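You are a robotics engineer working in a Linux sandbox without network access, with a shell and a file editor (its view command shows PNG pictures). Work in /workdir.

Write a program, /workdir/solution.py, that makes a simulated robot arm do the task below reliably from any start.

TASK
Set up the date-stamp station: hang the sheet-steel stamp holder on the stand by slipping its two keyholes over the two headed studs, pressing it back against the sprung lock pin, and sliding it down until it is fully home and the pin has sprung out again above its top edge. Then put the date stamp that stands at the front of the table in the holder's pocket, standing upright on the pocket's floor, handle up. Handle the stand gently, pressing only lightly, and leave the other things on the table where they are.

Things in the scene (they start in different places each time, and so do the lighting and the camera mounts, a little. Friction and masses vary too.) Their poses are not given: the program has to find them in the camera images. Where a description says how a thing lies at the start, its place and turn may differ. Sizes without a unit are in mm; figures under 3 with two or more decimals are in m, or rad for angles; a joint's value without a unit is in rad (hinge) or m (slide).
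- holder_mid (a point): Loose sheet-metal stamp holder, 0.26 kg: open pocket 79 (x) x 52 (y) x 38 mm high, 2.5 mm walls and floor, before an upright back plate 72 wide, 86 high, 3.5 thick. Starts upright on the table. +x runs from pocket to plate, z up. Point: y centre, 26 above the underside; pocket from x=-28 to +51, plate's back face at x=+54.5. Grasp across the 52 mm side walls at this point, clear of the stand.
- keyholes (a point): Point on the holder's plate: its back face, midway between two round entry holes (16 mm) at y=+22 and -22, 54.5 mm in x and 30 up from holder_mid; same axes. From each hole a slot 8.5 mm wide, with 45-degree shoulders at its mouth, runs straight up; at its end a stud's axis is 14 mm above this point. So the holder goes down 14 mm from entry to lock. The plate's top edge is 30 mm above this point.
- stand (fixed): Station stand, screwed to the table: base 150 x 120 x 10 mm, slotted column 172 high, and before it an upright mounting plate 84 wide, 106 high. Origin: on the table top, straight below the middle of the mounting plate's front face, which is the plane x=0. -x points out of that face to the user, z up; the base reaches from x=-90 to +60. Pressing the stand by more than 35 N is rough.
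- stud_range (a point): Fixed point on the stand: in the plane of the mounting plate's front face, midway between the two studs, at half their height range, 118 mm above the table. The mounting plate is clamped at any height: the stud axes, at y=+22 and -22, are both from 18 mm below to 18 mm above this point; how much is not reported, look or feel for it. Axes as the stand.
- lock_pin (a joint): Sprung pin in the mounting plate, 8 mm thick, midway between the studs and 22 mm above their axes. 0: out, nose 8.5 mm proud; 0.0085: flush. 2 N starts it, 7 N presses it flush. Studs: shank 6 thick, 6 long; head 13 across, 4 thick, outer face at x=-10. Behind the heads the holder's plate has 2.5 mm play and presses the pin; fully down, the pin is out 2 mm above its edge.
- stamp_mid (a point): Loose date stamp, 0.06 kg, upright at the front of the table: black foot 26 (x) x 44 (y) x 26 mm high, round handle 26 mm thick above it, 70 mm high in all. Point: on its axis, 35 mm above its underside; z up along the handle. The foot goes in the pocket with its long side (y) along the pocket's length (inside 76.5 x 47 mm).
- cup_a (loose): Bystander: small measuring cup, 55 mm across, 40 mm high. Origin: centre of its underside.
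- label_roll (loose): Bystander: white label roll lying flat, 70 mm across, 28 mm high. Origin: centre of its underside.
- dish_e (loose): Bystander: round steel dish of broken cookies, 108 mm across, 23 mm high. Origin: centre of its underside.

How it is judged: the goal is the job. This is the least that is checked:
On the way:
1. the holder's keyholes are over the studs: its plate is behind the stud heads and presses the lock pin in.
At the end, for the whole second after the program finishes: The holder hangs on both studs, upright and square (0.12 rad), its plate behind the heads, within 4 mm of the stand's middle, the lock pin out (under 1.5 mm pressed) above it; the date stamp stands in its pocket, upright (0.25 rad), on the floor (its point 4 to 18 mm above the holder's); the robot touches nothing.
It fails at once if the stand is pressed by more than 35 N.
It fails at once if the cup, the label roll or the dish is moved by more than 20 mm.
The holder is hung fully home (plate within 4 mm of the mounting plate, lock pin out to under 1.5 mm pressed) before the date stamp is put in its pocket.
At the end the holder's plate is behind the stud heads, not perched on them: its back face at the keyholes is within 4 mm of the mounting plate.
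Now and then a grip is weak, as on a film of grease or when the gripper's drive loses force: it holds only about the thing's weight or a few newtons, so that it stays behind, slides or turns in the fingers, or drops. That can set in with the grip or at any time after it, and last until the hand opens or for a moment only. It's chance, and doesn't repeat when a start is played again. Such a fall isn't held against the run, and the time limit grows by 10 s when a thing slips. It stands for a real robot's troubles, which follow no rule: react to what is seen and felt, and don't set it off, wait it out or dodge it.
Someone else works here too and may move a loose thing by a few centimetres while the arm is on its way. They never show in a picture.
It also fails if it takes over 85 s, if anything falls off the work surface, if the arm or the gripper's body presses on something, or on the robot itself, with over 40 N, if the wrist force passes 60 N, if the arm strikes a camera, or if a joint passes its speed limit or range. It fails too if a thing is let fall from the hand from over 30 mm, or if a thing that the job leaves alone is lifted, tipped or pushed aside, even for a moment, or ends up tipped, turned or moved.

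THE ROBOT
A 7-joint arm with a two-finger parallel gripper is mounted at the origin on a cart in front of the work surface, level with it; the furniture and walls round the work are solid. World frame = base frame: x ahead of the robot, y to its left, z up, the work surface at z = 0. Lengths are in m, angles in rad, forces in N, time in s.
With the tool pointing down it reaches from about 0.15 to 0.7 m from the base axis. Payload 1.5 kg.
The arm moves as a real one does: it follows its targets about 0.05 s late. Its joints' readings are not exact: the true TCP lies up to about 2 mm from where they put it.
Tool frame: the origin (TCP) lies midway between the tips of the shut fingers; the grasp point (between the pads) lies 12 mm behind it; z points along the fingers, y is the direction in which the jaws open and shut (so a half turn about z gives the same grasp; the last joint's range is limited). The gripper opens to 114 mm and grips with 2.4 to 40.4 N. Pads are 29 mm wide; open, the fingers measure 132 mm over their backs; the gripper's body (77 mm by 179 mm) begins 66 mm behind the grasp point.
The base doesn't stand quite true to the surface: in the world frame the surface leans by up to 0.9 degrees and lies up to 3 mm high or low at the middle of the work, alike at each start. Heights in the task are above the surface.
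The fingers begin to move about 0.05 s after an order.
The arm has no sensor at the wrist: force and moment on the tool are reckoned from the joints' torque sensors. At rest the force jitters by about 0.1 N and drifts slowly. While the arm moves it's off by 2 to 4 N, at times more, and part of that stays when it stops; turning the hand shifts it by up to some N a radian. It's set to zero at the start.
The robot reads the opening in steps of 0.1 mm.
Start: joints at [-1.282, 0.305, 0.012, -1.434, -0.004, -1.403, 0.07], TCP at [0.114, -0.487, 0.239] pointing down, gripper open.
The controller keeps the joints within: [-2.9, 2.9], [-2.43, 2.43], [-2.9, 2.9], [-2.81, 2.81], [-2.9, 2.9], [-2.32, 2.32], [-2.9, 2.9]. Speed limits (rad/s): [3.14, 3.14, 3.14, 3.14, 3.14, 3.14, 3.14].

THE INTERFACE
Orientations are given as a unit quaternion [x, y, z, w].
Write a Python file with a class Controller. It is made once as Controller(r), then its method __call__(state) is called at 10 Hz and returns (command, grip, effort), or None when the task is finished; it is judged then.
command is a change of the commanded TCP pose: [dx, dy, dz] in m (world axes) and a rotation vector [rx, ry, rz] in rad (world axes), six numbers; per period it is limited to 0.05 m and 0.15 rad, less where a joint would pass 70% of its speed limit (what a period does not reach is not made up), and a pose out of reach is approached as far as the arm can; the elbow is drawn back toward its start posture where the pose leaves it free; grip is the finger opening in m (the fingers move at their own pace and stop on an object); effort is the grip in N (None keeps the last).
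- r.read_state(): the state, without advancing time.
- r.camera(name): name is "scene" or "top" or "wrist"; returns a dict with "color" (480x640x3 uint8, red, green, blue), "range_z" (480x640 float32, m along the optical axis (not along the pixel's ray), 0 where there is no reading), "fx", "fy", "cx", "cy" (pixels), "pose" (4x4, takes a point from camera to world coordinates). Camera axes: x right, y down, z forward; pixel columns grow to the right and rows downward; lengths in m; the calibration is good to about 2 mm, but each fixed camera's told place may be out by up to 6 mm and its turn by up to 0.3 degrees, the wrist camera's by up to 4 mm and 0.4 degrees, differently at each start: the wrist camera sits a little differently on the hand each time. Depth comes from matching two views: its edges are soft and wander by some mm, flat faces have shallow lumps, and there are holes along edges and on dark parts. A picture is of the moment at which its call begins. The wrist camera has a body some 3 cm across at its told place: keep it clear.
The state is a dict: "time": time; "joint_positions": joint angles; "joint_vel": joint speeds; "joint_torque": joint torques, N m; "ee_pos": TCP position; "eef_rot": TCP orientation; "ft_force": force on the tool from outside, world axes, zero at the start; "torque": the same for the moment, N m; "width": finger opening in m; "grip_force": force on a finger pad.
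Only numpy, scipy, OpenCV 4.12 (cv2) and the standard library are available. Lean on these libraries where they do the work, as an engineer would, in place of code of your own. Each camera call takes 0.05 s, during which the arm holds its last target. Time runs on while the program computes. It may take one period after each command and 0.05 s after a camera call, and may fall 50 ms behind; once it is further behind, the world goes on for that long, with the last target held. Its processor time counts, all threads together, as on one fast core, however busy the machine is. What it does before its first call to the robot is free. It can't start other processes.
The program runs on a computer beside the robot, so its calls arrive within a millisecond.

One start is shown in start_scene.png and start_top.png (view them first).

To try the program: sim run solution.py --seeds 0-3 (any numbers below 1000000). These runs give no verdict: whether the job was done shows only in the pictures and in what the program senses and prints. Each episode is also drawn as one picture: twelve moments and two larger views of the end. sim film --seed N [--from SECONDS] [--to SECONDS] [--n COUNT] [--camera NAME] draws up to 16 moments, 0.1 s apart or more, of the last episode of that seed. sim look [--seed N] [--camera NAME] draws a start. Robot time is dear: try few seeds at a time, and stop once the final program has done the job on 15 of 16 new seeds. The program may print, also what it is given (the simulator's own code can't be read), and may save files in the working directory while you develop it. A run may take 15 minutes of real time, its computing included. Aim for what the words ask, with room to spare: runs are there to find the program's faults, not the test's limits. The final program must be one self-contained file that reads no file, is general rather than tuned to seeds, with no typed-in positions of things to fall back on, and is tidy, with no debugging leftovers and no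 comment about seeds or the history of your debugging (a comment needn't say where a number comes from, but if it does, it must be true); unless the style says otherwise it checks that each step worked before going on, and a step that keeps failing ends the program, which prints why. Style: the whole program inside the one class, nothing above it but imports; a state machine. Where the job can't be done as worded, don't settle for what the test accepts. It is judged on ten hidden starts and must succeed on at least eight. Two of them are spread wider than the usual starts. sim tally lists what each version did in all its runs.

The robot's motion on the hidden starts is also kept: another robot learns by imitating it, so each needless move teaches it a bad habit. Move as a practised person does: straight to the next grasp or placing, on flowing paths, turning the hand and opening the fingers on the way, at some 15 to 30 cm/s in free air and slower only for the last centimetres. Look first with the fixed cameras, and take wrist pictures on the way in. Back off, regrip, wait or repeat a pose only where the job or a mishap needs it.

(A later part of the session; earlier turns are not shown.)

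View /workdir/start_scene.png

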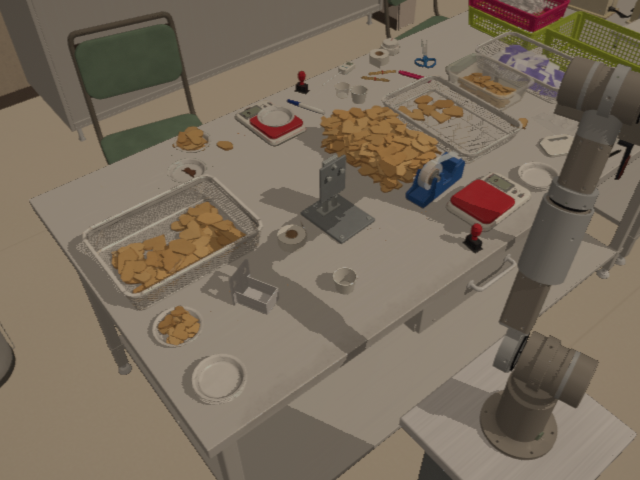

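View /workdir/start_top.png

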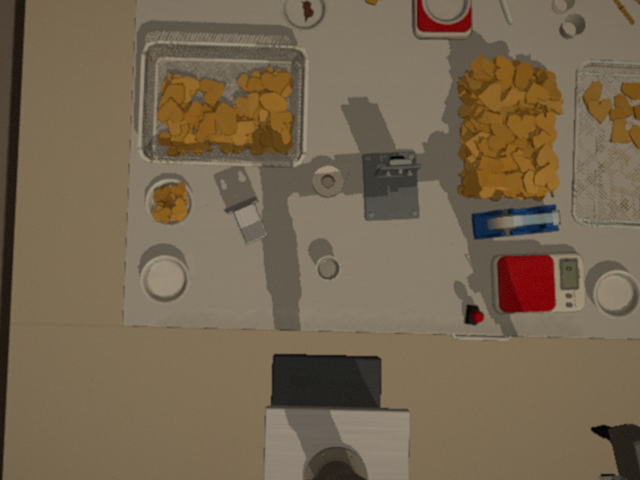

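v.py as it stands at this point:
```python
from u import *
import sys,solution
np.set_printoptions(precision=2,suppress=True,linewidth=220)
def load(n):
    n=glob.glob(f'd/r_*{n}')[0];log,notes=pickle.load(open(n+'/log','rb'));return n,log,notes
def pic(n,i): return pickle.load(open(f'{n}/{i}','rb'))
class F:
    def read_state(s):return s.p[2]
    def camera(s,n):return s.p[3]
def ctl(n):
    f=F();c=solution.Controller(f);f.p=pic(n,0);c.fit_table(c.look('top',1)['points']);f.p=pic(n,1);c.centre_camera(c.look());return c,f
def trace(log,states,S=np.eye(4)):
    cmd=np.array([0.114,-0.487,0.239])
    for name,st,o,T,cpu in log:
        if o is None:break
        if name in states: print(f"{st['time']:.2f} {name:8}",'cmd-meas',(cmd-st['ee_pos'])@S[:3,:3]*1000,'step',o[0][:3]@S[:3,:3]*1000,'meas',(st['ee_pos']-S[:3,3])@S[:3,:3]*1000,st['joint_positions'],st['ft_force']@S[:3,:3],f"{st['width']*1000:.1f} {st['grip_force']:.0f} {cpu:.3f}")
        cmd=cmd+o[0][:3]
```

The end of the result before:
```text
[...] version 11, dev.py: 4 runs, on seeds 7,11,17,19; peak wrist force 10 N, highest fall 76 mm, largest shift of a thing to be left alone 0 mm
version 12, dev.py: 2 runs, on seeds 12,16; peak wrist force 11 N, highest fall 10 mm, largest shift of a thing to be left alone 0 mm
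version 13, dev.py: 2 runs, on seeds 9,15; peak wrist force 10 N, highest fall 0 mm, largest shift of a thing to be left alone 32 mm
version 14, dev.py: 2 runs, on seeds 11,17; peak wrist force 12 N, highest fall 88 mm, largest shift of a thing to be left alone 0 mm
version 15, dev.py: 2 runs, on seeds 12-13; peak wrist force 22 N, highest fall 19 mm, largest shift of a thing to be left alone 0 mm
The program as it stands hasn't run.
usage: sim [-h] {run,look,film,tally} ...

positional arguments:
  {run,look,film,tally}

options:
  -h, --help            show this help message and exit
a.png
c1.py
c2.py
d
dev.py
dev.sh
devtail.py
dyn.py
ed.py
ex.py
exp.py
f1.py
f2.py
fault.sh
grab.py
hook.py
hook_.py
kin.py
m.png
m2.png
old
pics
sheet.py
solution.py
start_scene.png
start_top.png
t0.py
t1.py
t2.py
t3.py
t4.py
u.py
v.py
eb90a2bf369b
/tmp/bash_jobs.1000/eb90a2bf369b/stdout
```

```bash
cd /workdir && sim film --seed 9 --n 16; sim film --seed 15 --n 16; ls -ltr d | tail -32; cat hook_.py | head -3
```

```text
picture: /workdir/pics/part_8_9.png
picture: /workdir/pics/part_9_15.png
total 65272
-rw-r--r-- 1 agent agent 10754431 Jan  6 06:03 g0_978.pkl
-rw-r--r-- 1 agent agent 10754431 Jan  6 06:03 g1_977.pkl
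-rw-r--r-- 1 agent agent 10754431 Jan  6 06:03 g2_976.pkl
-rw-r--r-- 1 agent agent 10754431 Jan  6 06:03 g3_974.pkl
-rw-r--r-- 1 agent agent 23787312 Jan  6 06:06 ex.pkl
drwxr-xr-x 2 agent agent     4096 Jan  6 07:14 r_19677_2684
drwxr-xr-x 2 agent agent     4096 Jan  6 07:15 r_19707_2683
drwxr-xr-x 2 agent agent     4096 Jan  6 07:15 k0
drwxr-xr-x 2 agent agent     4096 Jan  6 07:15 k1
drwxr-xr-x 2 agent agent     4096 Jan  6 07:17 r_19844_2728
drwxr-xr-x 2 agent agent     4096 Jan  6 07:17 r_19852_2729

FAULTS=[('carry holder',0,'roll',0)]
```

View /workdir/pics/part_8_9.png

View /workdir/pics/part_9_15.png

```bash
cd /workdir && ls -ltr pics | tail -70
```

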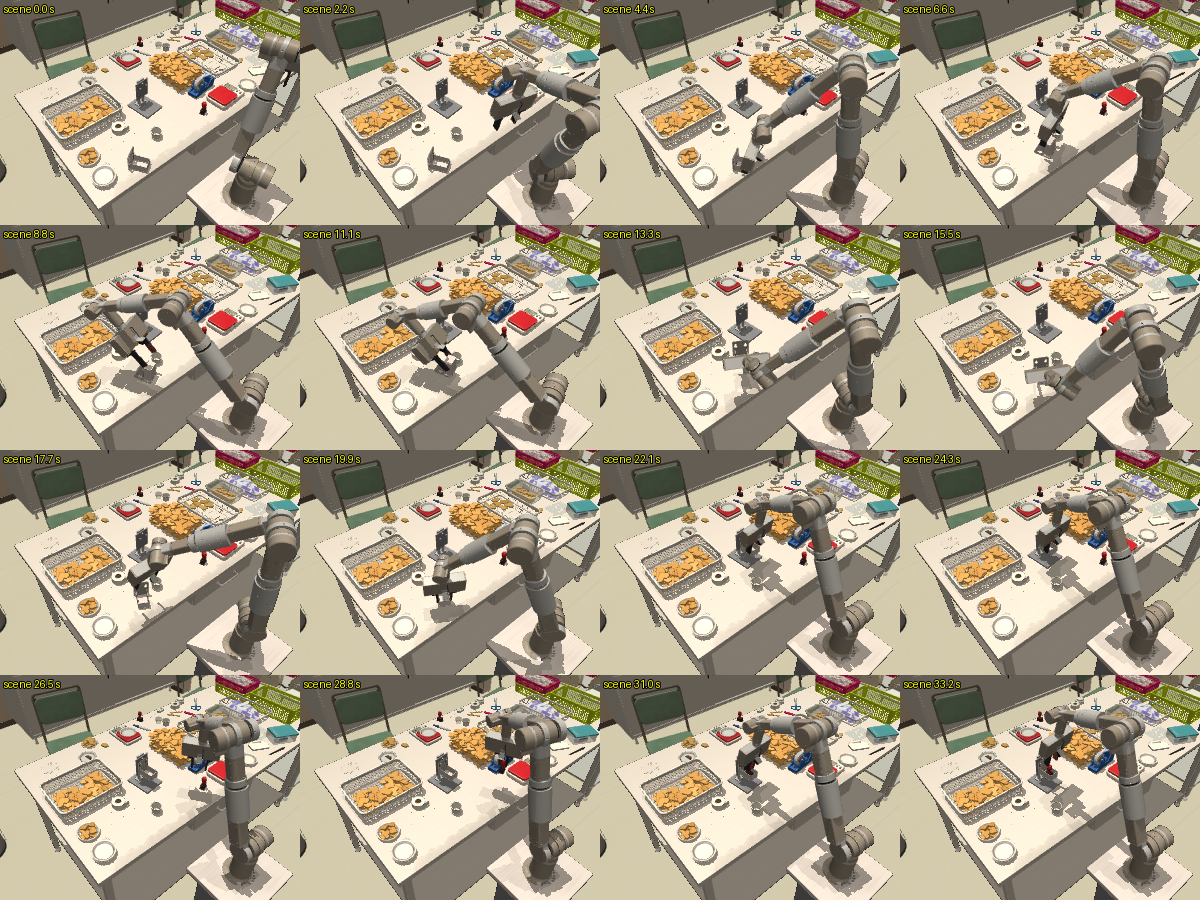

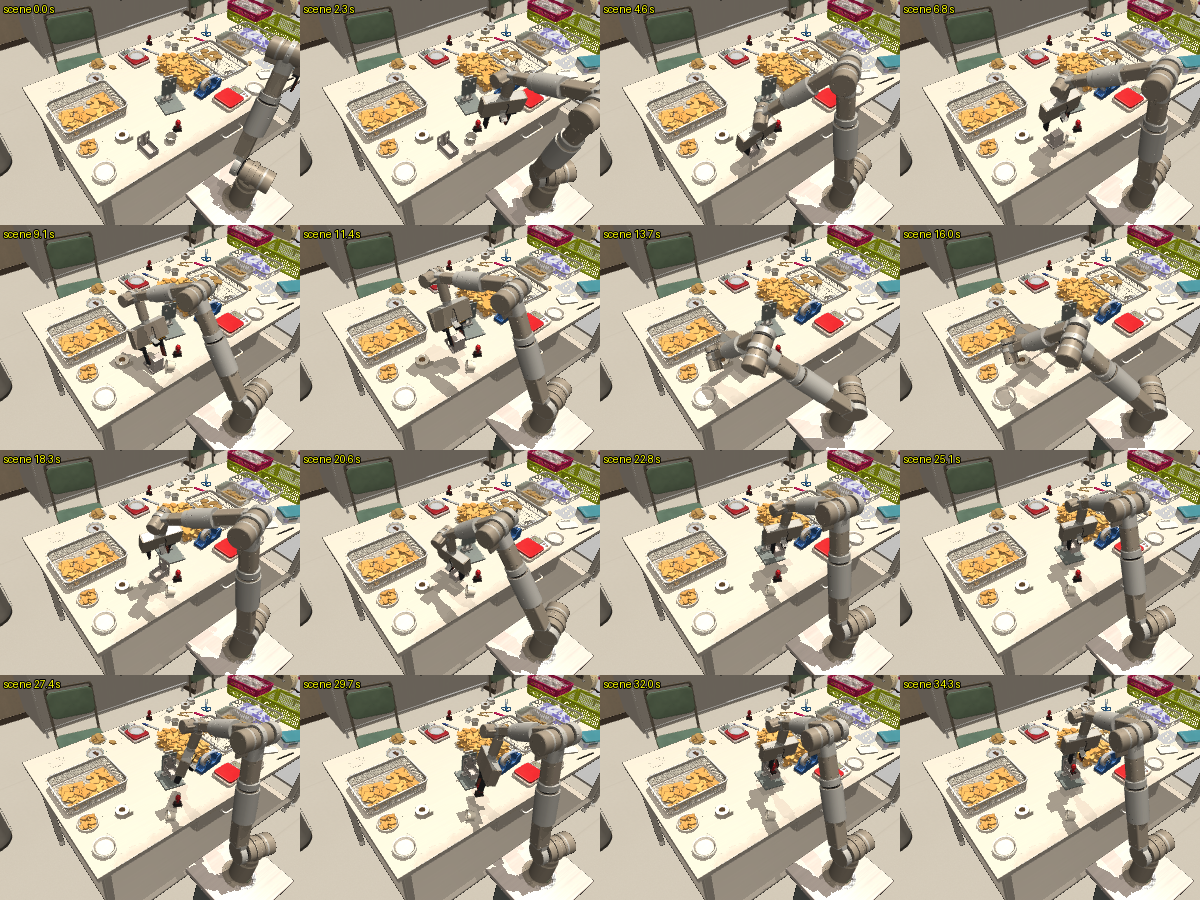

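```text
total 44472
-rw-r--r-- 1 agent agent 422370 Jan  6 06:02 look_1.png
-rw-r--r-- 1 agent agent 428807 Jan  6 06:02 look_2.png
-rw-r--r-- 1 agent agent 425220 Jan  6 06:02 look_3.png
-rw-r--r-- 1 agent agent 424498 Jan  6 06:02 look_4.png
-rw-r--r-- 1 agent agent 427327 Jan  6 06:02 look_5.png
-rw-r--r-- 1 agent agent 418992 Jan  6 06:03 look_6.png
-rw-r--r-- 1 agent agent 494685 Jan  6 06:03 look_7.png
-rw-r--r-- 1 agent agent 751336 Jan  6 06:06 film_5_1.png
-rw-r--r-- 1 agent agent 739202 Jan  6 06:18 film_6_1.png
-rw-r--r-- 1 agent agent 745977 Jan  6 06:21 film_8_2.png
-rw-r--r-- 1 agent agent 683460 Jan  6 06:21 film_8_3.png
-rw-r--r-- 1 agent agent 780046 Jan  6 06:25 film_12_2.png
-rw-r--r-- 1 agent agent 672947 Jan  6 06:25 film_12_3.png
-rw-r--r-- 1 agent agent 784712 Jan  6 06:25 film_12_4.png
-rw-r--r-- 1 agent agent 765473 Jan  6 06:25 film_12_5.png
-rw-r--r-- 1 agent agent 799800 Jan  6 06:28 film_13_2.png
-rw-r--r-- 1 agent agent 717629 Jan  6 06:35 film_17_3.png
-rw-r--r-- 1 agent agent 755323 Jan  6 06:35 film_17_5.png
-rw-r--r-- 1 agent agent 769260 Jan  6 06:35 film_17_6.png
-rw-r--r-- 1 agent agent 796681 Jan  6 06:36 film_17_7.png
-rw-r--r-- 1 agent agent 726126 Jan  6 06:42 film_29_8.png
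-rw-r--r-- 1 agent agent 786848 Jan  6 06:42 film_29_9.png
-rw-r--r-- 1 agent agent 715113 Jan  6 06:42 film_29_10.png
-rw-r--r-- 1 agent agent 726934 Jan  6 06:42 film_29_11.png
-rw-r--r-- 1 agent agent 782694 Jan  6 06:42 film_29_12.png
-rw-r--r-- 1 agent agent 754680 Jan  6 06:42 film_29_13.png
-rw-r--r-- 1 agent agent 717179 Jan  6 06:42 film_29_14.png
-rw-r--r-- 1 agent agent 769410 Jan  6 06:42 film_29_15.png
-rw-r--r-- 1 agent agent 786523 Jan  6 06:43 film_29_16.png
-rw-r--r-- 1 agent agent 732757 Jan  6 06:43 film_29_17.png
-rw-r--r-- 1 agent agent 685156 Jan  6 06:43 film_29_18.png
-rw-r--r-- 1 agent agent 750859 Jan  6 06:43 film_29_19.png
-rw-r--r-- 1 agent agent 758423 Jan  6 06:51 film_33_5.png
-rw-r--r-- 1 agent agent 755172 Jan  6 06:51 film_33_8.png
-rw-r--r-- 1 agent agent 764202 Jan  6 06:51 film_33_12.png
-rw-r--r-- 1 agent agent 720377 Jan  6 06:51 film_33_18.png
-rw-r--r-- 1 agent agent 562868 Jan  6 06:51 part_0_18.png
-rw-r--r-- 1 agent agent 493181 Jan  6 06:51 part_1_12.png
-rw-r--r-- 1 agent agent 604860 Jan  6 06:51 part_2_8.png
-rw-r--r-- 1 agent agent 813977 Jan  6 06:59 film_41_7.png
-rw-r--r-- 1 agent agent 791748 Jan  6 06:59 film_41_9.png
-rw-r--r-- 1 agent agent 784207 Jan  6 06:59 film_41_12.png
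-rw-r--r-- 1 agent agent 796791 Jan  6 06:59 film_41_14.png
-rw-r--r-- 1 agent agent 767736 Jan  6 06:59 film_41_15.png
-rw-r--r-- 1 agent agent 782193 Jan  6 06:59 film_41_16.png
-rw-r--r-- 1 agent agent 792801 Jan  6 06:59 film_41_17.png
-rw-r--r-- 1 agent agent 758110 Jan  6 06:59 film_41_19.png
-rw-r--r-- 1 agent agent 544470 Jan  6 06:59 part_3_14.png
-rw-r--r-- 1 agent agent 559512 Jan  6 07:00 part_4_17.png
-rw-r--r-- 1 agent agent 338212 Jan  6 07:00 part_5_14.png
-rw-r--r-- 1 agent agent 300557 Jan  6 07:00 part_6_14.png
-rw-r--r-- 1 agent agent 383638 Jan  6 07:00 part_7_14.png
-rw-r--r-- 1 agent agent 820168 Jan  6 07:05 film_45_7.png
-rw-r--r-- 1 agent agent 721299 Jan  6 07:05 film_45_11.png
-rw-r--r-- 1 agent agent 768041 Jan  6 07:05 film_45_17.png
-rw-r--r-- 1 agent agent 770784 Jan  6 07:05 film_45_19.png
-rw-r--r-- 1 agent agent 789421 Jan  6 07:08 film_47_12.png
-rw-r--r-- 1 agent agent 797009 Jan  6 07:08 film_47_16.png
-rw-r--r-- 1 agent agent 801952 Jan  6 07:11 film_49_9.png
-rw-r--r-- 1 agent agent 789605 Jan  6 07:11 film_49_15.png
-rw-r--r-- 1 agent agent 730335 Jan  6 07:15 film_51_11.png
-rw-r--r-- 1 agent agent 766414 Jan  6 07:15 film_51_17.png
-rw-r--r-- 1 agent agent 801200 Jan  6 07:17 film_53_12.png
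-rw-r--r-- 1 agent agent 761599 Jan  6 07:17 film_53_13.png
-rw-r--r-- 1 agent agent 634165 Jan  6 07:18 part_8_9.png
-rw-r--r-- 1 agent agent 637610 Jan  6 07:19 part_9_15.png
```

```bash
cd /workdir && sim film --seed 15 --from 4.4 --to 7.4 --n 12 --camera top; cat > chk.py <<'E'
from v import *
for p in sys.argv[1:]:
    n,log,notes=load(p)
    print(p)
    last=None
    for name,st,o,T,cpu in log:
        if name!=last: print('  ',name,round(st['time'],1)); last=name
        v=abs(np.array(st['joint_vel'])).max()/3.14; f=np.linalg.norm(st['ft_force'])
        if v>.7 or f>12: print('      ',round(st['time'],1),'v',round(v,2),np.argmax(abs(np.array(st['joint_vel']))),'F',round(f,1))
E
OMP_NUM_THREADS=1 python3 chk.py 2728 2729 2683
```

```text
picture: /workdir/pics/part_10_15.png
2728
   grasp holder 0.0
   carry holder 3.9
   find holder 7.6
       7.6 v 0.56 4 F 25.9
   reposition holder 8.7
       18.2 v 0.71 6 F 0.9
   find holder 18.3
   grasp holder 19.0
   carry holder 21.5
   align 23.4
   press 25.3
   slide 26.0
   release holder 26.9
   grasp stamp 27.5
   place stamp 30.2
   inspect 33.7
   done 34.1
2729
   grasp holder 0.0
   carry holder 3.8
   find holder 7.5
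   reposition holder 8.5
       13.2 v 0.07 4 F 13.5
       13.3 v 0.09 4 F 18.0
   find holder 19.4
   grasp holder 20.1
   carry holder 22.6
   align 24.2
   press 25.8
   slide 26.5
   release holder 27.4
   grasp stamp 28.0
   place stamp 30.8
   inspect 34.3
   done 34.7
2683
   grasp holder 0.0
   carry holder 4.3
   align 5.5
   press 7.5
   slide 8.2
   release holder 9.1
   grasp stamp 9.7
   place stamp 11.8
   find stamp 12.9
   reposition stamp 13.6
   find stamp 19.1
   reposition stamp 19.8
       23.0 v 0.01 4 F 12.3
   find stamp 25.6
   reposition stamp 26.3
       29.2 v 0.03 6 F 12.8
   find stamp 31.8
   reposition stamp 32.5
       35.5 v 0.01 6 F 15.2
   find stamp 38.1
   reposition stamp 38.8
       41.8 v 0.02 5 F 14.0
   find stamp 44.4
   grasp stamp 45.1
```

View /workdir/pics/part_10_15.png

```bash
cd /workdir && sim film --seed 17 --from 12 --to 25 --n 16 --camera wrist;  sim film --seed 13 --from 8 --to 19.5 --n 16; cat > chk2.py <<'E'
from v import *
from scipy.spatial.transform import Rotation
n,log,notes=load(sys.argv[1])
for name,st,o,T,cpu in log:
    if float(sys.argv[2])<st['time']<float(sys.argv[3]):
        print(f"{st['time']:.1f} {name[:8]}",np.array(st['ee_pos'])*1000,Rotation.from_quat(st['eef_rot']).as_matrix()[:,2],np.array(st['ft_force']),np.array(st['joint_vel'])/3.14,f"{st['width']*1000:.1f} {st['grip_force']:.0f}")
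E
OMP_NUM_THREADS=1 python3 chk2.py 2683 20 24.5; OMP_NUM_THREADS=1 python3 chk2.py 2729 10 14
```

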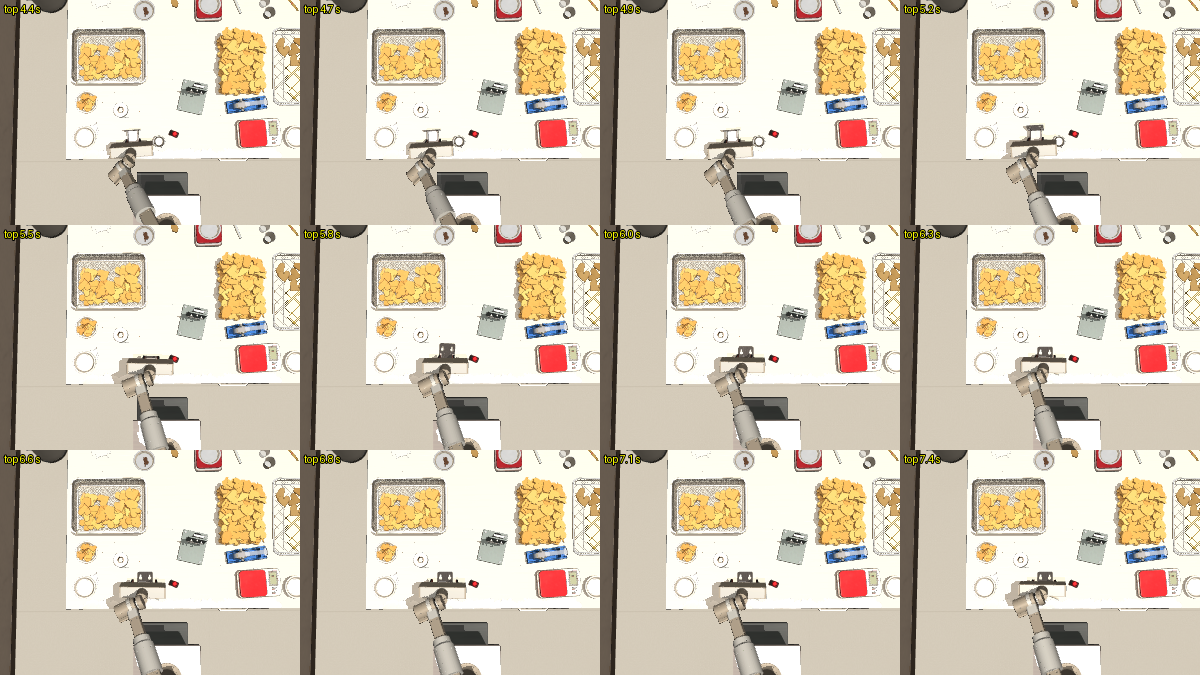

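```text
picture: /workdir/pics/part_11_17.png
picture: /workdir/pics/part_12_13.png
20.2 repositi [ 572.71 -160.4   170.69] [ 0.2   0.01 -0.98] [-0.61 -0.88  0.71] [-0.02  0.    0.04 -0.   -0.   -0.   -0.07] 97.9 0
20.3 repositi [ 573.94 -158.84  170.01] [ 0.2   0.02 -0.98] [-0.55 -1.44  1.46] [-0.04  0.    0.06 -0.   -0.   -0.01 -0.14] 96.2 0
20.4 repositi [ 574.63 -157.26  168.91] [ 0.2   0.03 -0.98] [-0.55  0.37  1.63] [-0.07  0.    0.07 -0.    0.01 -0.01 -0.22] 96.0 0
20.5 repositi [ 575.4  -157.32  168.71] [ 0.2   0.05 -0.98] [ 0.3  -0.46  1.81] [-0.09  0.    0.09  0.02  0.02 -0.02 -0.29] 96.0 0
20.6 repositi [ 577.3  -157.1   167.84] [ 0.2   0.07 -0.98] [0.28 0.92 1.82] [-0.11  0.02  0.11  0.03  0.02 -0.04 -0.36] 96.0 0
20.7 repositi [ 579.   -157.13  165.6 ] [ 0.2   0.09 -0.98] [ 0.35 -0.17  0.58] [-0.11  0.03  0.11  0.04  0.02 -0.05 -0.36] 96.0 0
20.8 repositi [ 580.67 -157.62  163.24] [ 0.19  0.11 -0.98] [ 0.67 -0.34  1.59] [-0.1   0.04  0.1   0.04  0.01 -0.05 -0.36] 96.0 0
20.9 repositi [ 582.21 -158.64  160.85] [ 0.18  0.13 -0.97] [-2.06 -1.53  1.84] [-0.1   0.04  0.1   0.05  0.   -0.06 -0.33] 96.0 0
21.0 repositi [ 583.66 -159.84  158.34] [ 0.17  0.15 -0.97] [-0.41  0.45  1.07] [-0.08  0.05  0.1   0.06 -0.01 -0.07 -0.33] 96.0 0
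21.1 repositi [ 585.62 -159.37  155.93] [ 0.16  0.17 -0.97] [ 0.55 -1.37  2.15] [-0.07  0.05  0.09  0.07 -0.01 -0.08 -0.32] 96.0 0
21.2 repositi [ 587.46 -159.3   153.46] [ 0.14  0.19 -0.97] [-1.2  -1.27  0.44] [-0.06  0.06  0.09  0.07 -0.03 -0.08 -0.31] 96.0 0
21.3 repositi [ 589.12 -159.72  150.99] [ 0.12  0.2  -0.97] [-0.36 -1.29  1.14] [-0.05  0.06  0.08  0.08 -0.03 -0.09 -0.31] 96.0 0
21.4 repositi [ 590.2  -161.57  148.4 ] [ 0.1   0.21 -0.97] [ 0.74 -2.02  1.9 ] [-0.05  0.06  0.07  0.08 -0.04 -0.09 -0.3 ] 96.0 0
21.5 repositi [ 592.2  -161.21  145.96] [ 0.08  0.22 -0.97] [ 0.61 -1.04 -0.57] [-0.03  0.07  0.08  0.09 -0.04 -0.1  -0.29] 96.0 0
21.6 repositi [ 594.2  -160.75  143.52] [ 0.06  0.23 -0.97] [ 1.16 -2.04  0.41] [-0.03  0.07  0.07  0.09 -0.05 -0.1  -0.3 ] 96.0 0
21.7 repositi [ 596.7  -160.7   140.08] [ 0.04  0.24 -0.97] [-0.24 -1.18  0.93] [-0.01  0.06  0.05  0.06 -0.05 -0.05 -0.24] 96.0 0
21.8 repositi [ 599.59 -160.81  134.47] [ 0.03  0.24 -0.97] [ 1.2  -1.77  0.93] [-0.    0.05  0.03  0.03 -0.03 -0.04 -0.18] 96.0 0
21.9 repositi [ 600.17 -160.48  126.76] [ 0.02  0.24 -0.97] [-0.34 -1.82  0.67] [ 0.    0.05  0.01  0.   -0.02 -0.01 -0.13] 96.0 0
22.0 repositi [ 601.51 -161.03  118.13] [ 0.01  0.24 -0.97] [ 0.37 -1.46  0.25] [-0.    0.04 -0.   -0.01  0.01  0.07 -0.07] 96.0 0
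22.1 repositi [ 602.46 -159.71  106.07] [ 0.01  0.25 -0.97] [ 0.72 -1.7   1.33] [ 0.01  0.04 -0.02 -0.06  0.02  0.08 -0.02] 96.0 0
22.2 repositi [ 601.69 -157.58   91.38] [ 0.01  0.25 -0.97] [ 1.74 -1.72  0.48] [ 0.01  0.04 -0.02 -0.05  0.01  0.08 -0.02] 96.0 0
22.3 repositi [ 601.04 -156.56   77.24] [ 0.    0.25 -0.97] [ 0.86 -0.89  1.27] [ 0.01  0.04 -0.02 -0.05  0.01  0.08 -0.02] 96.0 0
22.4 repositi [ 600.48 -155.74   64.32] [ 0.    0.26 -0.97] [-0.42 -2.47  1.53] [ 0.01  0.04 -0.02 -0.04  0.01  0.07 -0.02] 96.0 0
22.5 repositi [ 600.27 -155.24   53.54] [ 0.    0.26 -0.97] [ 0.22 -2.03  1.72] [ 0.01  0.03 -0.02 -0.03  0.01  0.06 -0.02] 96.0 0
22.6 repositi [ 600.16 -154.95   44.58] [ 0.    0.26 -0.97] [ 0.21 -1.16  2.08] [ 0.01  0.03 -0.02 -0.02  0.01  0.05 -0.01] 96.0 0
22.7 repositi [ 600.11 -154.79   37.29] [ 0.    0.26 -0.97] [ 0.21 -2.02  1.36] [ 0.01  0.02 -0.02 -0.02  0.01  0.04 -0.01] 96.0 0
22.8 repositi [ 600.47 -151.92   34.11] [ 0.    0.26 -0.96] [ 0.66 -0.66  4.24] [ 0.02  0.02 -0.01 -0.02  0.08  0.03 -0.01] 96.0 0
22.9 repositi [ 601.9  -146.09   28.9 ] [-0.    0.27 -0.96] [ 0.27 -0.61  2.36] [ 0.01  0.02 -0.01 -0.01  0.07  0.04 -0.08] 96.0 0
23.0 repositi [ 602.63 -144.09   26.96] [-0.    0.27 -0.96] [-1.58  3.49 11.72] [ 0.01  0.01 -0.01 -0.    0.01  0.01 -0.  ] 96.0 0
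23.1 repositi [ 603.5  -142.6    25.53] [ 0.    0.27 -0.96] [ 0.02 -1.15  2.84] [ 0.02  0.   -0.02 -0.    0.02  0.02 -0.02] 96.0 0
23.2 repositi [ 602.47 -142.44   25.31] [-0.    0.27 -0.96] [ 0.63 -1.99  1.17] [-0.    0.   -0.01 -0.   -0.   -0.04 -0.04] 96.0 0
23.3 repositi [ 599.67 -142.73   26.67] [-0.01  0.27 -0.96] [1.16 0.25 0.63] [-0.   -0.01 -0.02  0.02 -0.   -0.04  0.02] 96.0 0
23.4 repositi [ 599.08 -147.75   33.76] [-0.01  0.27 -0.96] [ 0.19 -1.66 -0.1 ] [-0.02 -0.03  0.    0.05  0.05 -0.07 -0.03] 96.0 0
23.5 repositi [ 599.92 -151.6    47.03] [-0.01  0.27 -0.96] [ 1.33 -1.02  0.33] [-0.01 -0.05 -0.01  0.06  0.03 -0.09  0.  ] 96.0 0
23.6 repositi [ 600.85 -153.22   63.38] [-0.    0.27 -0.96] [ 1.31 -1.67  0.57] [ 0.   -0.05 -0.    0.07  0.01 -0.11  0.01] 96.0 0
23.7 repositi [ 601.42 -154.1    80.77] [-0.    0.27 -0.96] [ 0.71 -1.7  -0.36] [-0.   -0.05 -0.    0.07  0.01 -0.11  0.01] 96.0 0
23.8 repositi [ 601.26 -155.26   98.12] [-0.    0.27 -0.96] [ 1.35 -3.32 -0.3 ] [ 0.   -0.05  0.    0.08  0.   -0.12  0.02] 96.0 0
23.9 repositi [ 601.16 -155.88  115.76] [-0.    0.27 -0.96] [ 0.97 -2.33  0.63] [ 0.   -0.04 -0.    0.08  0.   -0.12  0.02] 96.0 0
24.0 repositi [ 601.17 -156.38  131.74] [ 0.    0.27 -0.96] [ 0.14 -2.3   2.27] [ 0.01 -0.04 -0.01  0.05  0.02 -0.08  0.06] 96.0 0
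24.1 repositi [ 600.92 -155.27  143.99] [ 0.01  0.27 -0.96] [ 0.21 -1.54  0.5 ] [ 0.02 -0.05 -0.03  0.01  0.03 -0.03  0.12] 96.0 0
24.2 repositi [ 600.98 -155.43  153.37] [ 0.03  0.26 -0.96] [-0.49 -0.96  0.87] [ 0.02 -0.05 -0.05 -0.01  0.04  0.03  0.17] 96.0 0
24.3 repositi [ 600.38 -156.37  159.09] [ 0.05  0.26 -0.97] [ 1.85 -2.31  1.2 ] [ 0.03 -0.06 -0.07 -0.07  0.06  0.07  0.23] 96.0 0
24.4 repositi [ 598.72 -156.66  160.03] [ 0.07  0.25 -0.97] [ 0.42 -1.43  1.2 ] [ 0.04 -0.06 -0.09 -0.11  0.06  0.12  0.29] 96.0 0
24.5 repositi [ 596.06 -156.77  158.96] [ 0.09  0.24 -0.97] [ 0.39 -3.14 -0.12] [ 0.05 -0.06 -0.09 -0.11  0.05  0.12  0.3 ] 96.0 0
10.1 repositi [ 573.21 -156.77  163.84] [ 0.25  0.36 -0.9 ] [ 1.74 -1.66  0.63] [-0.07  0.11  0.09  0.17 -0.   -0.16 -0.3 ] 78.0 0
10.2 repositi [ 580.54 -157.85  165.55] [ 0.24  0.39 -0.89] [ 3.08 -0.93 -0.35] [-0.04  0.1   0.07  0.14 -0.01 -0.13 -0.24] 78.0 0
10.2 repositi [ 586.33 -158.83  163.71] [ 0.23  0.41 -0.88] [ 3.08 -0.97  0.37] [-0.02  0.09  0.05  0.1  -0.01 -0.08 -0.18] 78.0 0
10.3 repositi [ 590.72 -159.65  158.68] [ 0.22  0.43 -0.88] [ 3.23 -2.03  0.89] [-0.01  0.07  0.02  0.05 -0.01 -0.02 -0.14] 78.0 0
10.4 repositi [ 593.42 -160.13  150.58] [ 0.21  0.44 -0.87] [3.35 0.03 0.7 ] [-0.    0.05  0.   -0.    0.   -0.   -0.08] 78.0 0
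10.6 repositi [ 594.31 -159.14  140.66] [ 0.21  0.44 -0.87] [ 3.25 -2.57  1.71] [ 0.01  0.04 -0.   -0.04  0.02  0.09 -0.04] 78.0 0
10.7 repositi [ 596.69 -157.06  127.72] [ 0.21  0.45 -0.87] [ 4.2  -2.45  0.3 ] [ 0.01  0.04 -0.02 -0.06  0.02  0.05 -0.04] 78.0 0
10.8 repositi [ 595.4  -155.06  113.69] [ 0.21  0.45 -0.87] [ 3.65 -1.78 -1.1 ] [ 0.01  0.05 -0.02 -0.05  0.01  0.09 -0.04] 78.0 0
10.8 repositi [ 595.06 -154.41  100.79] [ 0.21  0.45 -0.87] [ 5.15 -1.97  0.04] [ 0.01  0.04 -0.02 -0.04  0.01  0.06 -0.04] 78.0 0
10.9 repositi [ 594.81 -153.58   89.97] [ 0.2   0.45 -0.87] [5.19 0.53 1.07] [ 0.01  0.04 -0.02 -0.03  0.01  0.06 -0.03] 78.0 0
11.1 repositi [ 594.66 -153.08   80.98] [ 0.2   0.46 -0.87] [ 3.2  -1.56  0.89] [ 0.01  0.03 -0.02 -0.02  0.01  0.05 -0.03] 78.0 0
11.2 repositi [ 594.56 -152.78   73.67] [ 0.2   0.46 -0.87] [ 2.15 -1.29  0.21] [ 0.01  0.02 -0.01 -0.02  0.01  0.04 -0.02] 78.0 0
11.2 repositi [ 594.46 -152.6    68.15] [ 0.2   0.46 -0.87] [ 3.15 -1.21  0.48] [ 0.01  0.02 -0.01 -0.01  0.01  0.03 -0.02] 78.0 0
11.3 repositi [ 594.6  -152.56   63.98] [ 0.2   0.46 -0.87] [ 3.56 -2.05  0.16] [ 0.01  0.02 -0.01 -0.01  0.01  0.02 -0.02] 78.0 0
11.4 repositi [ 594.56 -152.52   60.03] [ 0.2   0.46 -0.87] [ 2.67 -1.22  0.07] [ 0.01  0.02 -0.01 -0.01  0.01  0.02 -0.02] 78.0 0
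11.6 repositi [ 594.52 -152.5    56.43] [ 0.2   0.46 -0.87] [ 3.16 -1.96 -0.51] [ 0.01  0.01 -0.01 -0.01  0.01  0.02 -0.02] 78.0 0
11.7 repositi [ 594.48 -152.49   53.22] [ 0.2   0.46 -0.87] [ 2.68 -2.44 -0.65] [ 0.01  0.01 -0.01 -0.01  0.01  0.02 -0.01] 78.0 0
11.8 repositi [ 594.43 -152.48   50.51] [ 0.2   0.46 -0.87] [ 3.13 -2.01 -0.15] [ 0.01  0.01 -0.01 -0.    0.01  0.01 -0.01] 78.0 0
11.8 repositi [ 594.43 -152.47   48.43] [ 0.2   0.46 -0.87] [ 4.34 -2.2   0.9 ] [ 0.01  0.01 -0.01 -0.    0.01  0.01 -0.01] 78.0 0
11.9 repositi [ 594.42 -152.47   46.96] [ 0.2   0.46 -0.87] [ 4.24 -1.56  0.04] [ 0.01  0.01 -0.01 -0.    0.01  0.01 -0.01] 78.0 0
12.1 repositi [ 594.42 -152.47   46.1 ] [ 0.2   0.46 -0.87] [ 4.2  -2.11 -0.92] [ 0.01  0.   -0.01  0.    0.01  0.   -0.01] 78.0 0
12.2 repositi [ 594.24 -152.7    45.7 ] [ 0.2   0.46 -0.87] [ 3.05 -1.67 -0.15] [ 0.    0.   -0.01  0.    0.01  0.   -0.  ] 75.6 0
12.2 repositi [ 593.85 -153.71   45.41] [ 0.2   0.46 -0.87] [ 3.14 -0.47 -0.02] [ 0.   -0.   -0.01 -0.    0.01  0.   -0.  ] 65.8 0
12.3 repositi [ 594.04 -153.6    45.35] [ 0.2   0.46 -0.87] [ 3.93 -0.65 -0.33] [ 0.01  0.   -0.01  0.01  0.   -0.   -0.01] 54.7 0
12.4 repositi [ 593.74 -153.44   45.34] [ 0.2   0.46 -0.87] [ 2.78 -0.45  0.79] [ 0.    0.   -0.01  0.    0.01 -0.   -0.  ] 52.5 40
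12.6 repositi [ 592.82 -152.95   45.51] [ 0.2   0.46 -0.87] [ 3.56 -1.66  0.15] [ 0.    0.   -0.01  0.   -0.   -0.04  0.01] 52.5 40
12.7 repositi [ 590.4  -151.93   47.22] [ 0.19  0.46 -0.87] [ 4.53 -1.62 -3.17] [ 0.   -0.02 -0.01  0.01  0.01 -0.05  0.02] 52.5 40
12.8 repositi [ 591.23 -152.06   56.66] [ 0.19  0.46 -0.87] [ 2.59 -1.91 -2.33] [ 0.   -0.05 -0.01  0.04  0.01 -0.07  0.03] 52.5 40
12.8 repositi [ 592.6  -152.46   71.48] [ 0.2   0.46 -0.87] [ 3.54 -1.08 -0.65] [ 0.   -0.06 -0.    0.05  0.   -0.09  0.04] 52.5 40
12.9 repositi [ 593.34 -152.67   89.23] [ 0.2   0.46 -0.87] [ 3.   -0.77 -2.34] [ 0.   -0.07 -0.    0.06  0.   -0.11  0.05] 52.5 40
13.1 repositi [ 593.84 -152.64  108.01] [ 0.2   0.46 -0.87] [ 3.56 -2.23 -2.1 ] [ 0.   -0.06 -0.    0.07 -0.   -0.11  0.05] 52.5 40
13.2 repositi [ 593.84 -152.41  126.08] [ 0.2   0.46 -0.87] [ 2.47 -1.56 -3.56] [ 0.   -0.05 -0.    0.07 -0.   -0.11  0.05] 52.5 40
13.2 repositi [ 593.1  -154.45  140.43] [ 0.2   0.45 -0.87] [  6.76  -3.66 -11.09] [ 0.03 -0.04 -0.02  0.03 -0.07 -0.05 -0.03] 52.1 40
13.3 repositi [ 586.25 -155.92  147.18] [ 0.18  0.42 -0.89] [  4.98  -3.7  -16.88] [ 0.06 -0.06 -0.03  0.01 -0.09 -0.06  0.05] 51.8 40
13.4 repositi [ 585.49 -156.17  161.92] [ 0.17  0.38 -0.91] [ 2.98 -1.93 -0.86] [ 0.1  -0.09 -0.05  0.   -0.14  0.07  0.02] 51.8 40
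13.6 repositi [ 582.33 -161.56  169.68] [ 0.17  0.32 -0.93] [ 3.  -1.8 -1.2] [ 0.12 -0.09 -0.08 -0.05 -0.21  0.03  0.02] 51.8 40
13.7 repositi [ 574.15 -167.53  170.59] [ 0.15  0.23 -0.96] [ 3.47 -1.53 -0.99] [ 0.17 -0.09 -0.09 -0.12 -0.25  0.11  0.04] 51.8 40
13.8 repositi [ 566.19 -172.18  168.98] [ 0.13  0.14 -0.98] [ 4.43 -0.06 -2.13] [ 0.19 -0.09 -0.1  -0.14 -0.28  0.12  0.05] 51.8 40
13.8 repositi [ 558.45 -175.89  167.2 ] [ 0.12  0.04 -0.99] [ 3.83 -1.55 -2.56] [ 0.2  -0.08 -0.09 -0.16 -0.32  0.13  0.02] 51.8 40
13.9 repositi [ 551.45 -179.14  165.14] [ 0.11 -0.05 -0.99] [ 4.76  0.25 -1.71] [ 0.22 -0.07 -0.11 -0.17 -0.31  0.14  0.12] 51.8 40
```

View /workdir/pics/part_11_17.png

View /workdir/pics/part_12_13.png

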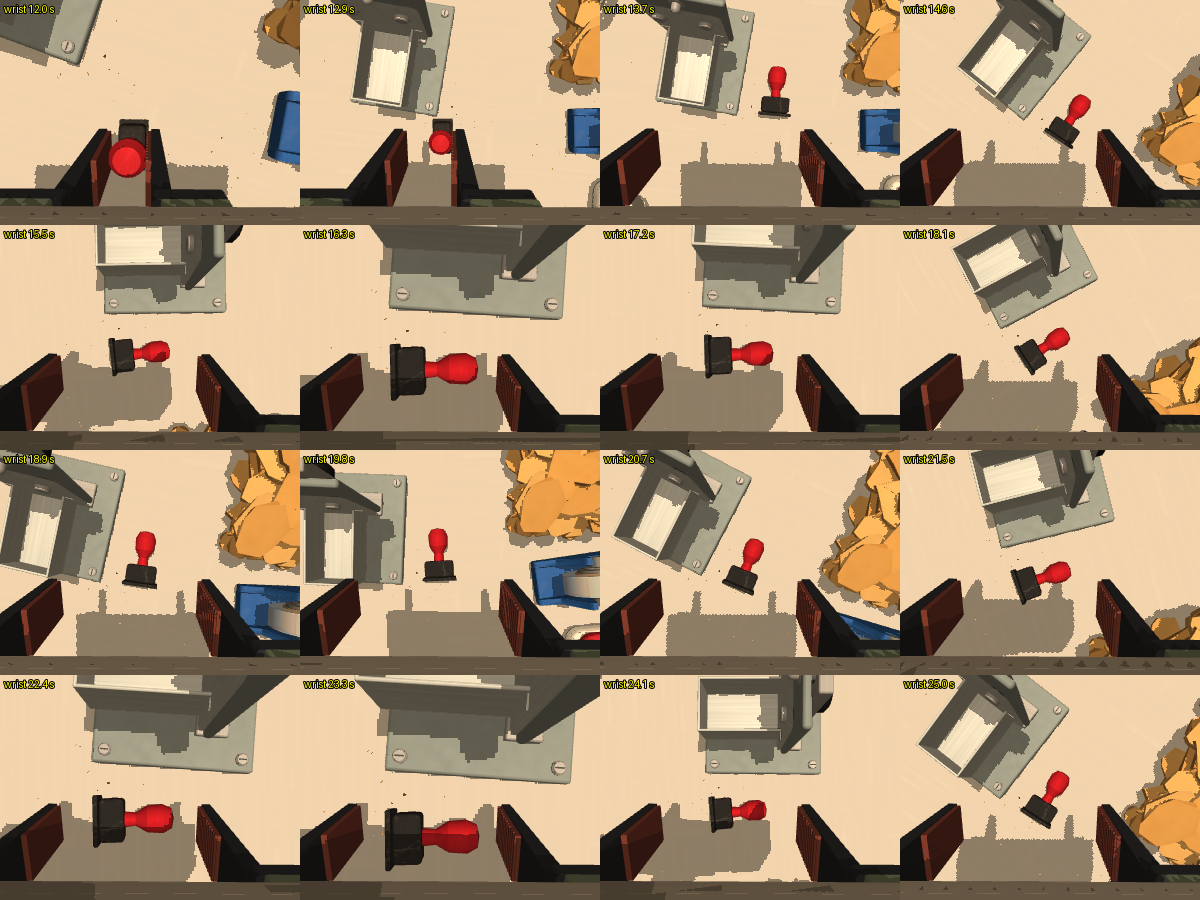

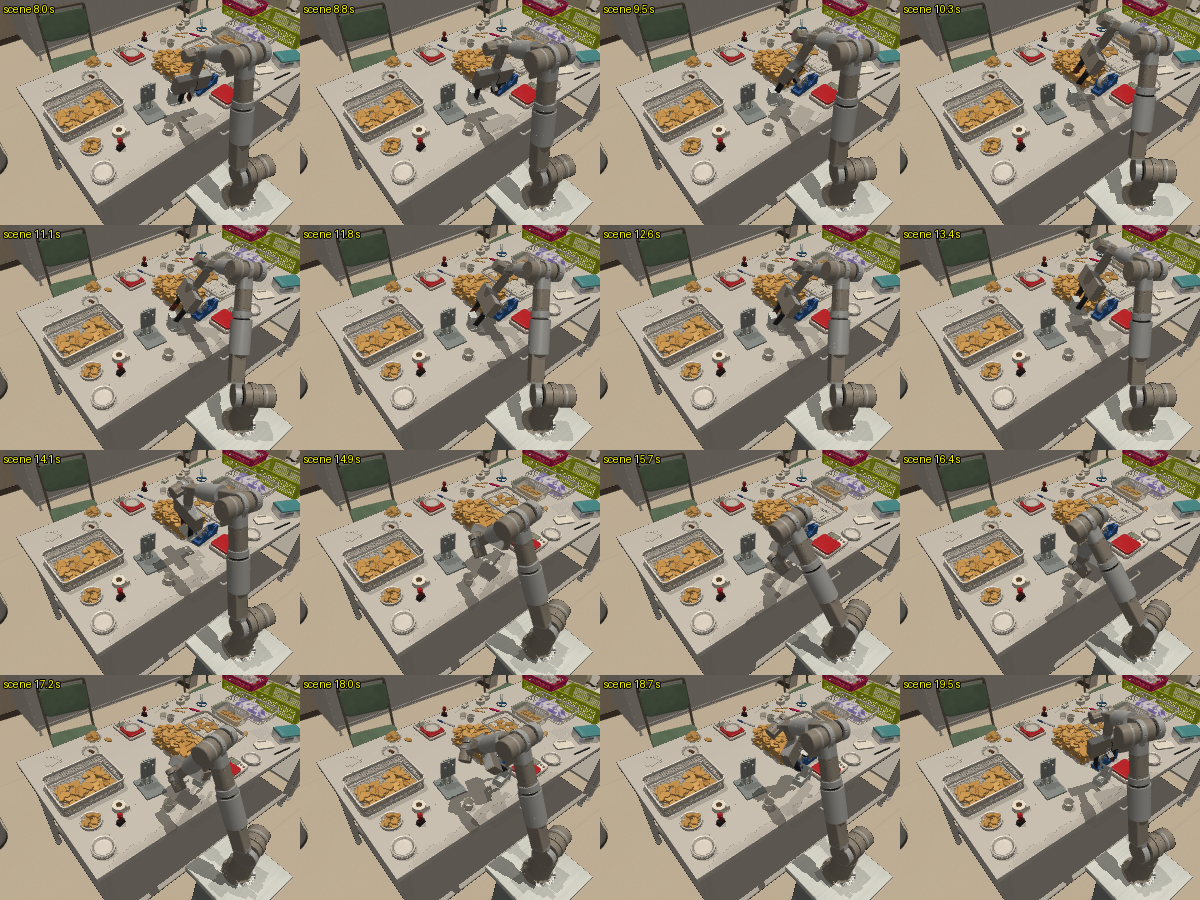

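```bash
cd /workdir && cat t2.py; cat > chk3.py <<'E'
from v import *
from scipy.spatial.transform import Rotation
for p,t0,t1 in (('2729',12.9,13.6),('2683',22.6,23.1)):
    n,log,notes=load(p)
    P=pic(n,0);P1=pic(n,1)
    for q in (P,P1): print(q[1],np.array(q[3]['pose'])[:3,3])
    c=solution.Controller(None)
    print('stand',notes[-1][2][:3,3],notes[-1][2][:3,0],'holder',notes[-1][1][:3,3])
    for name,st,o,T,cpu in log:
        if t0<st['time']<t1:
            T=c.pose(Rotation.from_quat(st['eef_rot']).as_matrix(),st['ee_pos'])
            print(round(st['time'],2),np.array(st['joint_positions']),c.wrist_angles(T),np.array(st['torque']),'cam in stand',c.local(notes[-1][2],c.world(T,np.array([[.068,.015,-.166],[.038,0,-.078]]))).ravel()*1000)
    q=[x for x in (P,P1) if x[1]=='wrist'][0]
    T=c.pose(Rotation.from_quat(q[2]['eef_rot']).as_matrix(),q[2]['ee_pos']);print('cam in tool',(np.linalg.inv(T)@np.array(q[3]['pose']))[:3,3]*1000)
E
OMP_NUM_THREADS=1 python3 chk3.py; sim film --seed 13 --from 12.7 --to 13.8 --n 12 --camera wrist; sim film --seed 17 --from 22.6 --to 23.1 --n 4 --camera scene
```

```text
from v import *
import time
def setup(r):
    n,log,notes=load(r);f=F();c=solution.Controller(f);f.p=pic(n,0);c.centre_camera(c.look());f.p=pic(n,1);c.see_table(c.look('top',1))
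    f.p=pic(n,3);c.see_loose_holder()
    if notes:c.stand=notes[-1][2]
    return n,log,notes,c,f
if __name__=='__main__':
  n,log,notes,c,f=setup('1991')
  src=open('solution.py').read()
  of=c.fit_holder
  def fh(v,p,g):
    o=of(v,p,g);print('   ',p[:3,3]*1000,p[:3,0],p[:3,2],None if o is None else o[:3,3]*1000);return o
  c.fit_holder=fh
  for i in(22,23):
    f.p=pic(n,i);v=c.look();print(i,c.see_fallen_holder(v))
    h=c.height_map(v['points'],.12)[0]
    cv2.imwrite('m.png',cv2.resize(np.hstack([(x[130:240,120:240]*1500).clip(0,255) for x in(h,c.obstacles,c.heights)]),None,fx=5,fy=5,interpolation=0))
wrist [ 0.12 -0.56  0.4 ]
top [0.48 0.06 1.46]
stand [ 0.62 -0.01  0.14] [ 0.99 -0.12 -0.02] holder [0.56 0.   0.09]
12.95 [-0.65  0.66  0.3  -1.38  0.37 -1.16 -1.69] [ 0.56  1.2  -1.87] [-0.54 -0.01  0.44] cam in stand [   2.   -178.88  128.64   -6.78 -155.97   37.72]
13.05 [-0.65  0.64  0.3  -1.36  0.37 -1.19 -1.67] [ 0.55  1.24 -1.85] [-0.64 -0.06  0.54] cam in stand [   1.87 -178.79  147.46   -6.75 -155.94   56.5 ]
13.15 [-0.65  0.62  0.3  -1.33  0.37 -1.23 -1.65] [ 0.55  1.27 -1.83] [-0.46 -0.05  0.38] cam in stand [   1.55 -178.69  165.52   -7.07 -155.83   74.56]
13.25 [-0.64  0.6   0.3  -1.32  0.36 -1.25 -1.63] [ 0.53  1.29 -1.8 ] [-1.18 -0.13  0.48] cam in stand [   1.15 -178.39  180.23   -7.6  -156.8    88.98]
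13.35 [-0.63  0.59  0.29 -1.31  0.34 -1.27 -1.62] [ 0.49  1.31 -1.78] [-1.11  0.3   0.66] cam in stand [  -2.75 -175.43  187.46  -13.04 -156.62   95.76]
13.45 [-0.6   0.56  0.27 -1.3   0.3  -1.28 -1.62] [ 0.45  1.31 -1.78] [-0.51 -0.02  0.48] cam in stand [  -6.13 -166.6   203.19  -15.39 -152.72  110.51]
13.55 [-0.57  0.53  0.26 -1.31  0.24 -1.27 -1.61] [ 0.38  1.3  -1.77] [-0.49  0.03  0.44] cam in stand [ -10.48 -158.37  211.37  -19.01 -151.88  117.8 ]
cam in tool [  69.42   14.26 -163.82]
wrist [ 0.12 -0.56  0.4 ]
top [0.48 0.08 1.45]
stand [ 0.66 -0.05  0.13] [ 1.   -0.07 -0.02] holder [ 0.6  -0.05  0.09]
22.66 [-0.48  0.76  0.27 -1.27  0.07 -1.2  -1.87] [ 0.26  1.22 -2.05] [ 0.06 -0.12 -0.32] cam in stand [-38.62 -81.72  82.69 -51.07 -88.81 -10.39]
22.76 [-0.48  0.76  0.27 -1.27  0.08 -1.2  -1.87] [ 0.26  1.22 -2.05] [ 0.02 -0.02 -0.14] cam in stand [-38.19 -80.01  79.66 -50.74 -86.46 -13.45]
22.86 [-0.47  0.77  0.27 -1.28  0.08 -1.19 -1.87] [ 0.27  1.21 -2.06] [ 0.36 -0.04 -0.41] cam in stand [-37.24 -74.6   74.57 -49.73 -80.83 -18.56]
22.96 [-0.47  0.77  0.27 -1.28  0.08 -1.18 -1.87] [ 0.27  1.2  -2.05] [ 0.92  0.14 -0.56] cam in stand [-36.6  -73.1   72.73 -49.09 -79.02 -20.43]
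23.06 [-0.46  0.77  0.27 -1.28  0.08 -1.18 -1.88] [ 0.27  1.2  -2.05] [ 0.   -0.2  -0.28] cam in stand [-36.14 -71.24  71.3  -48.47 -77.34 -21.87]
cam in tool [  69.42   14.25 -163.81]
picture: /workdir/pics/part_13_13.png
picture: /workdir/pics/part_14_17.png
```

View /workdir/pics/part_13_13.png

View /workdir/pics/part_14_17.png

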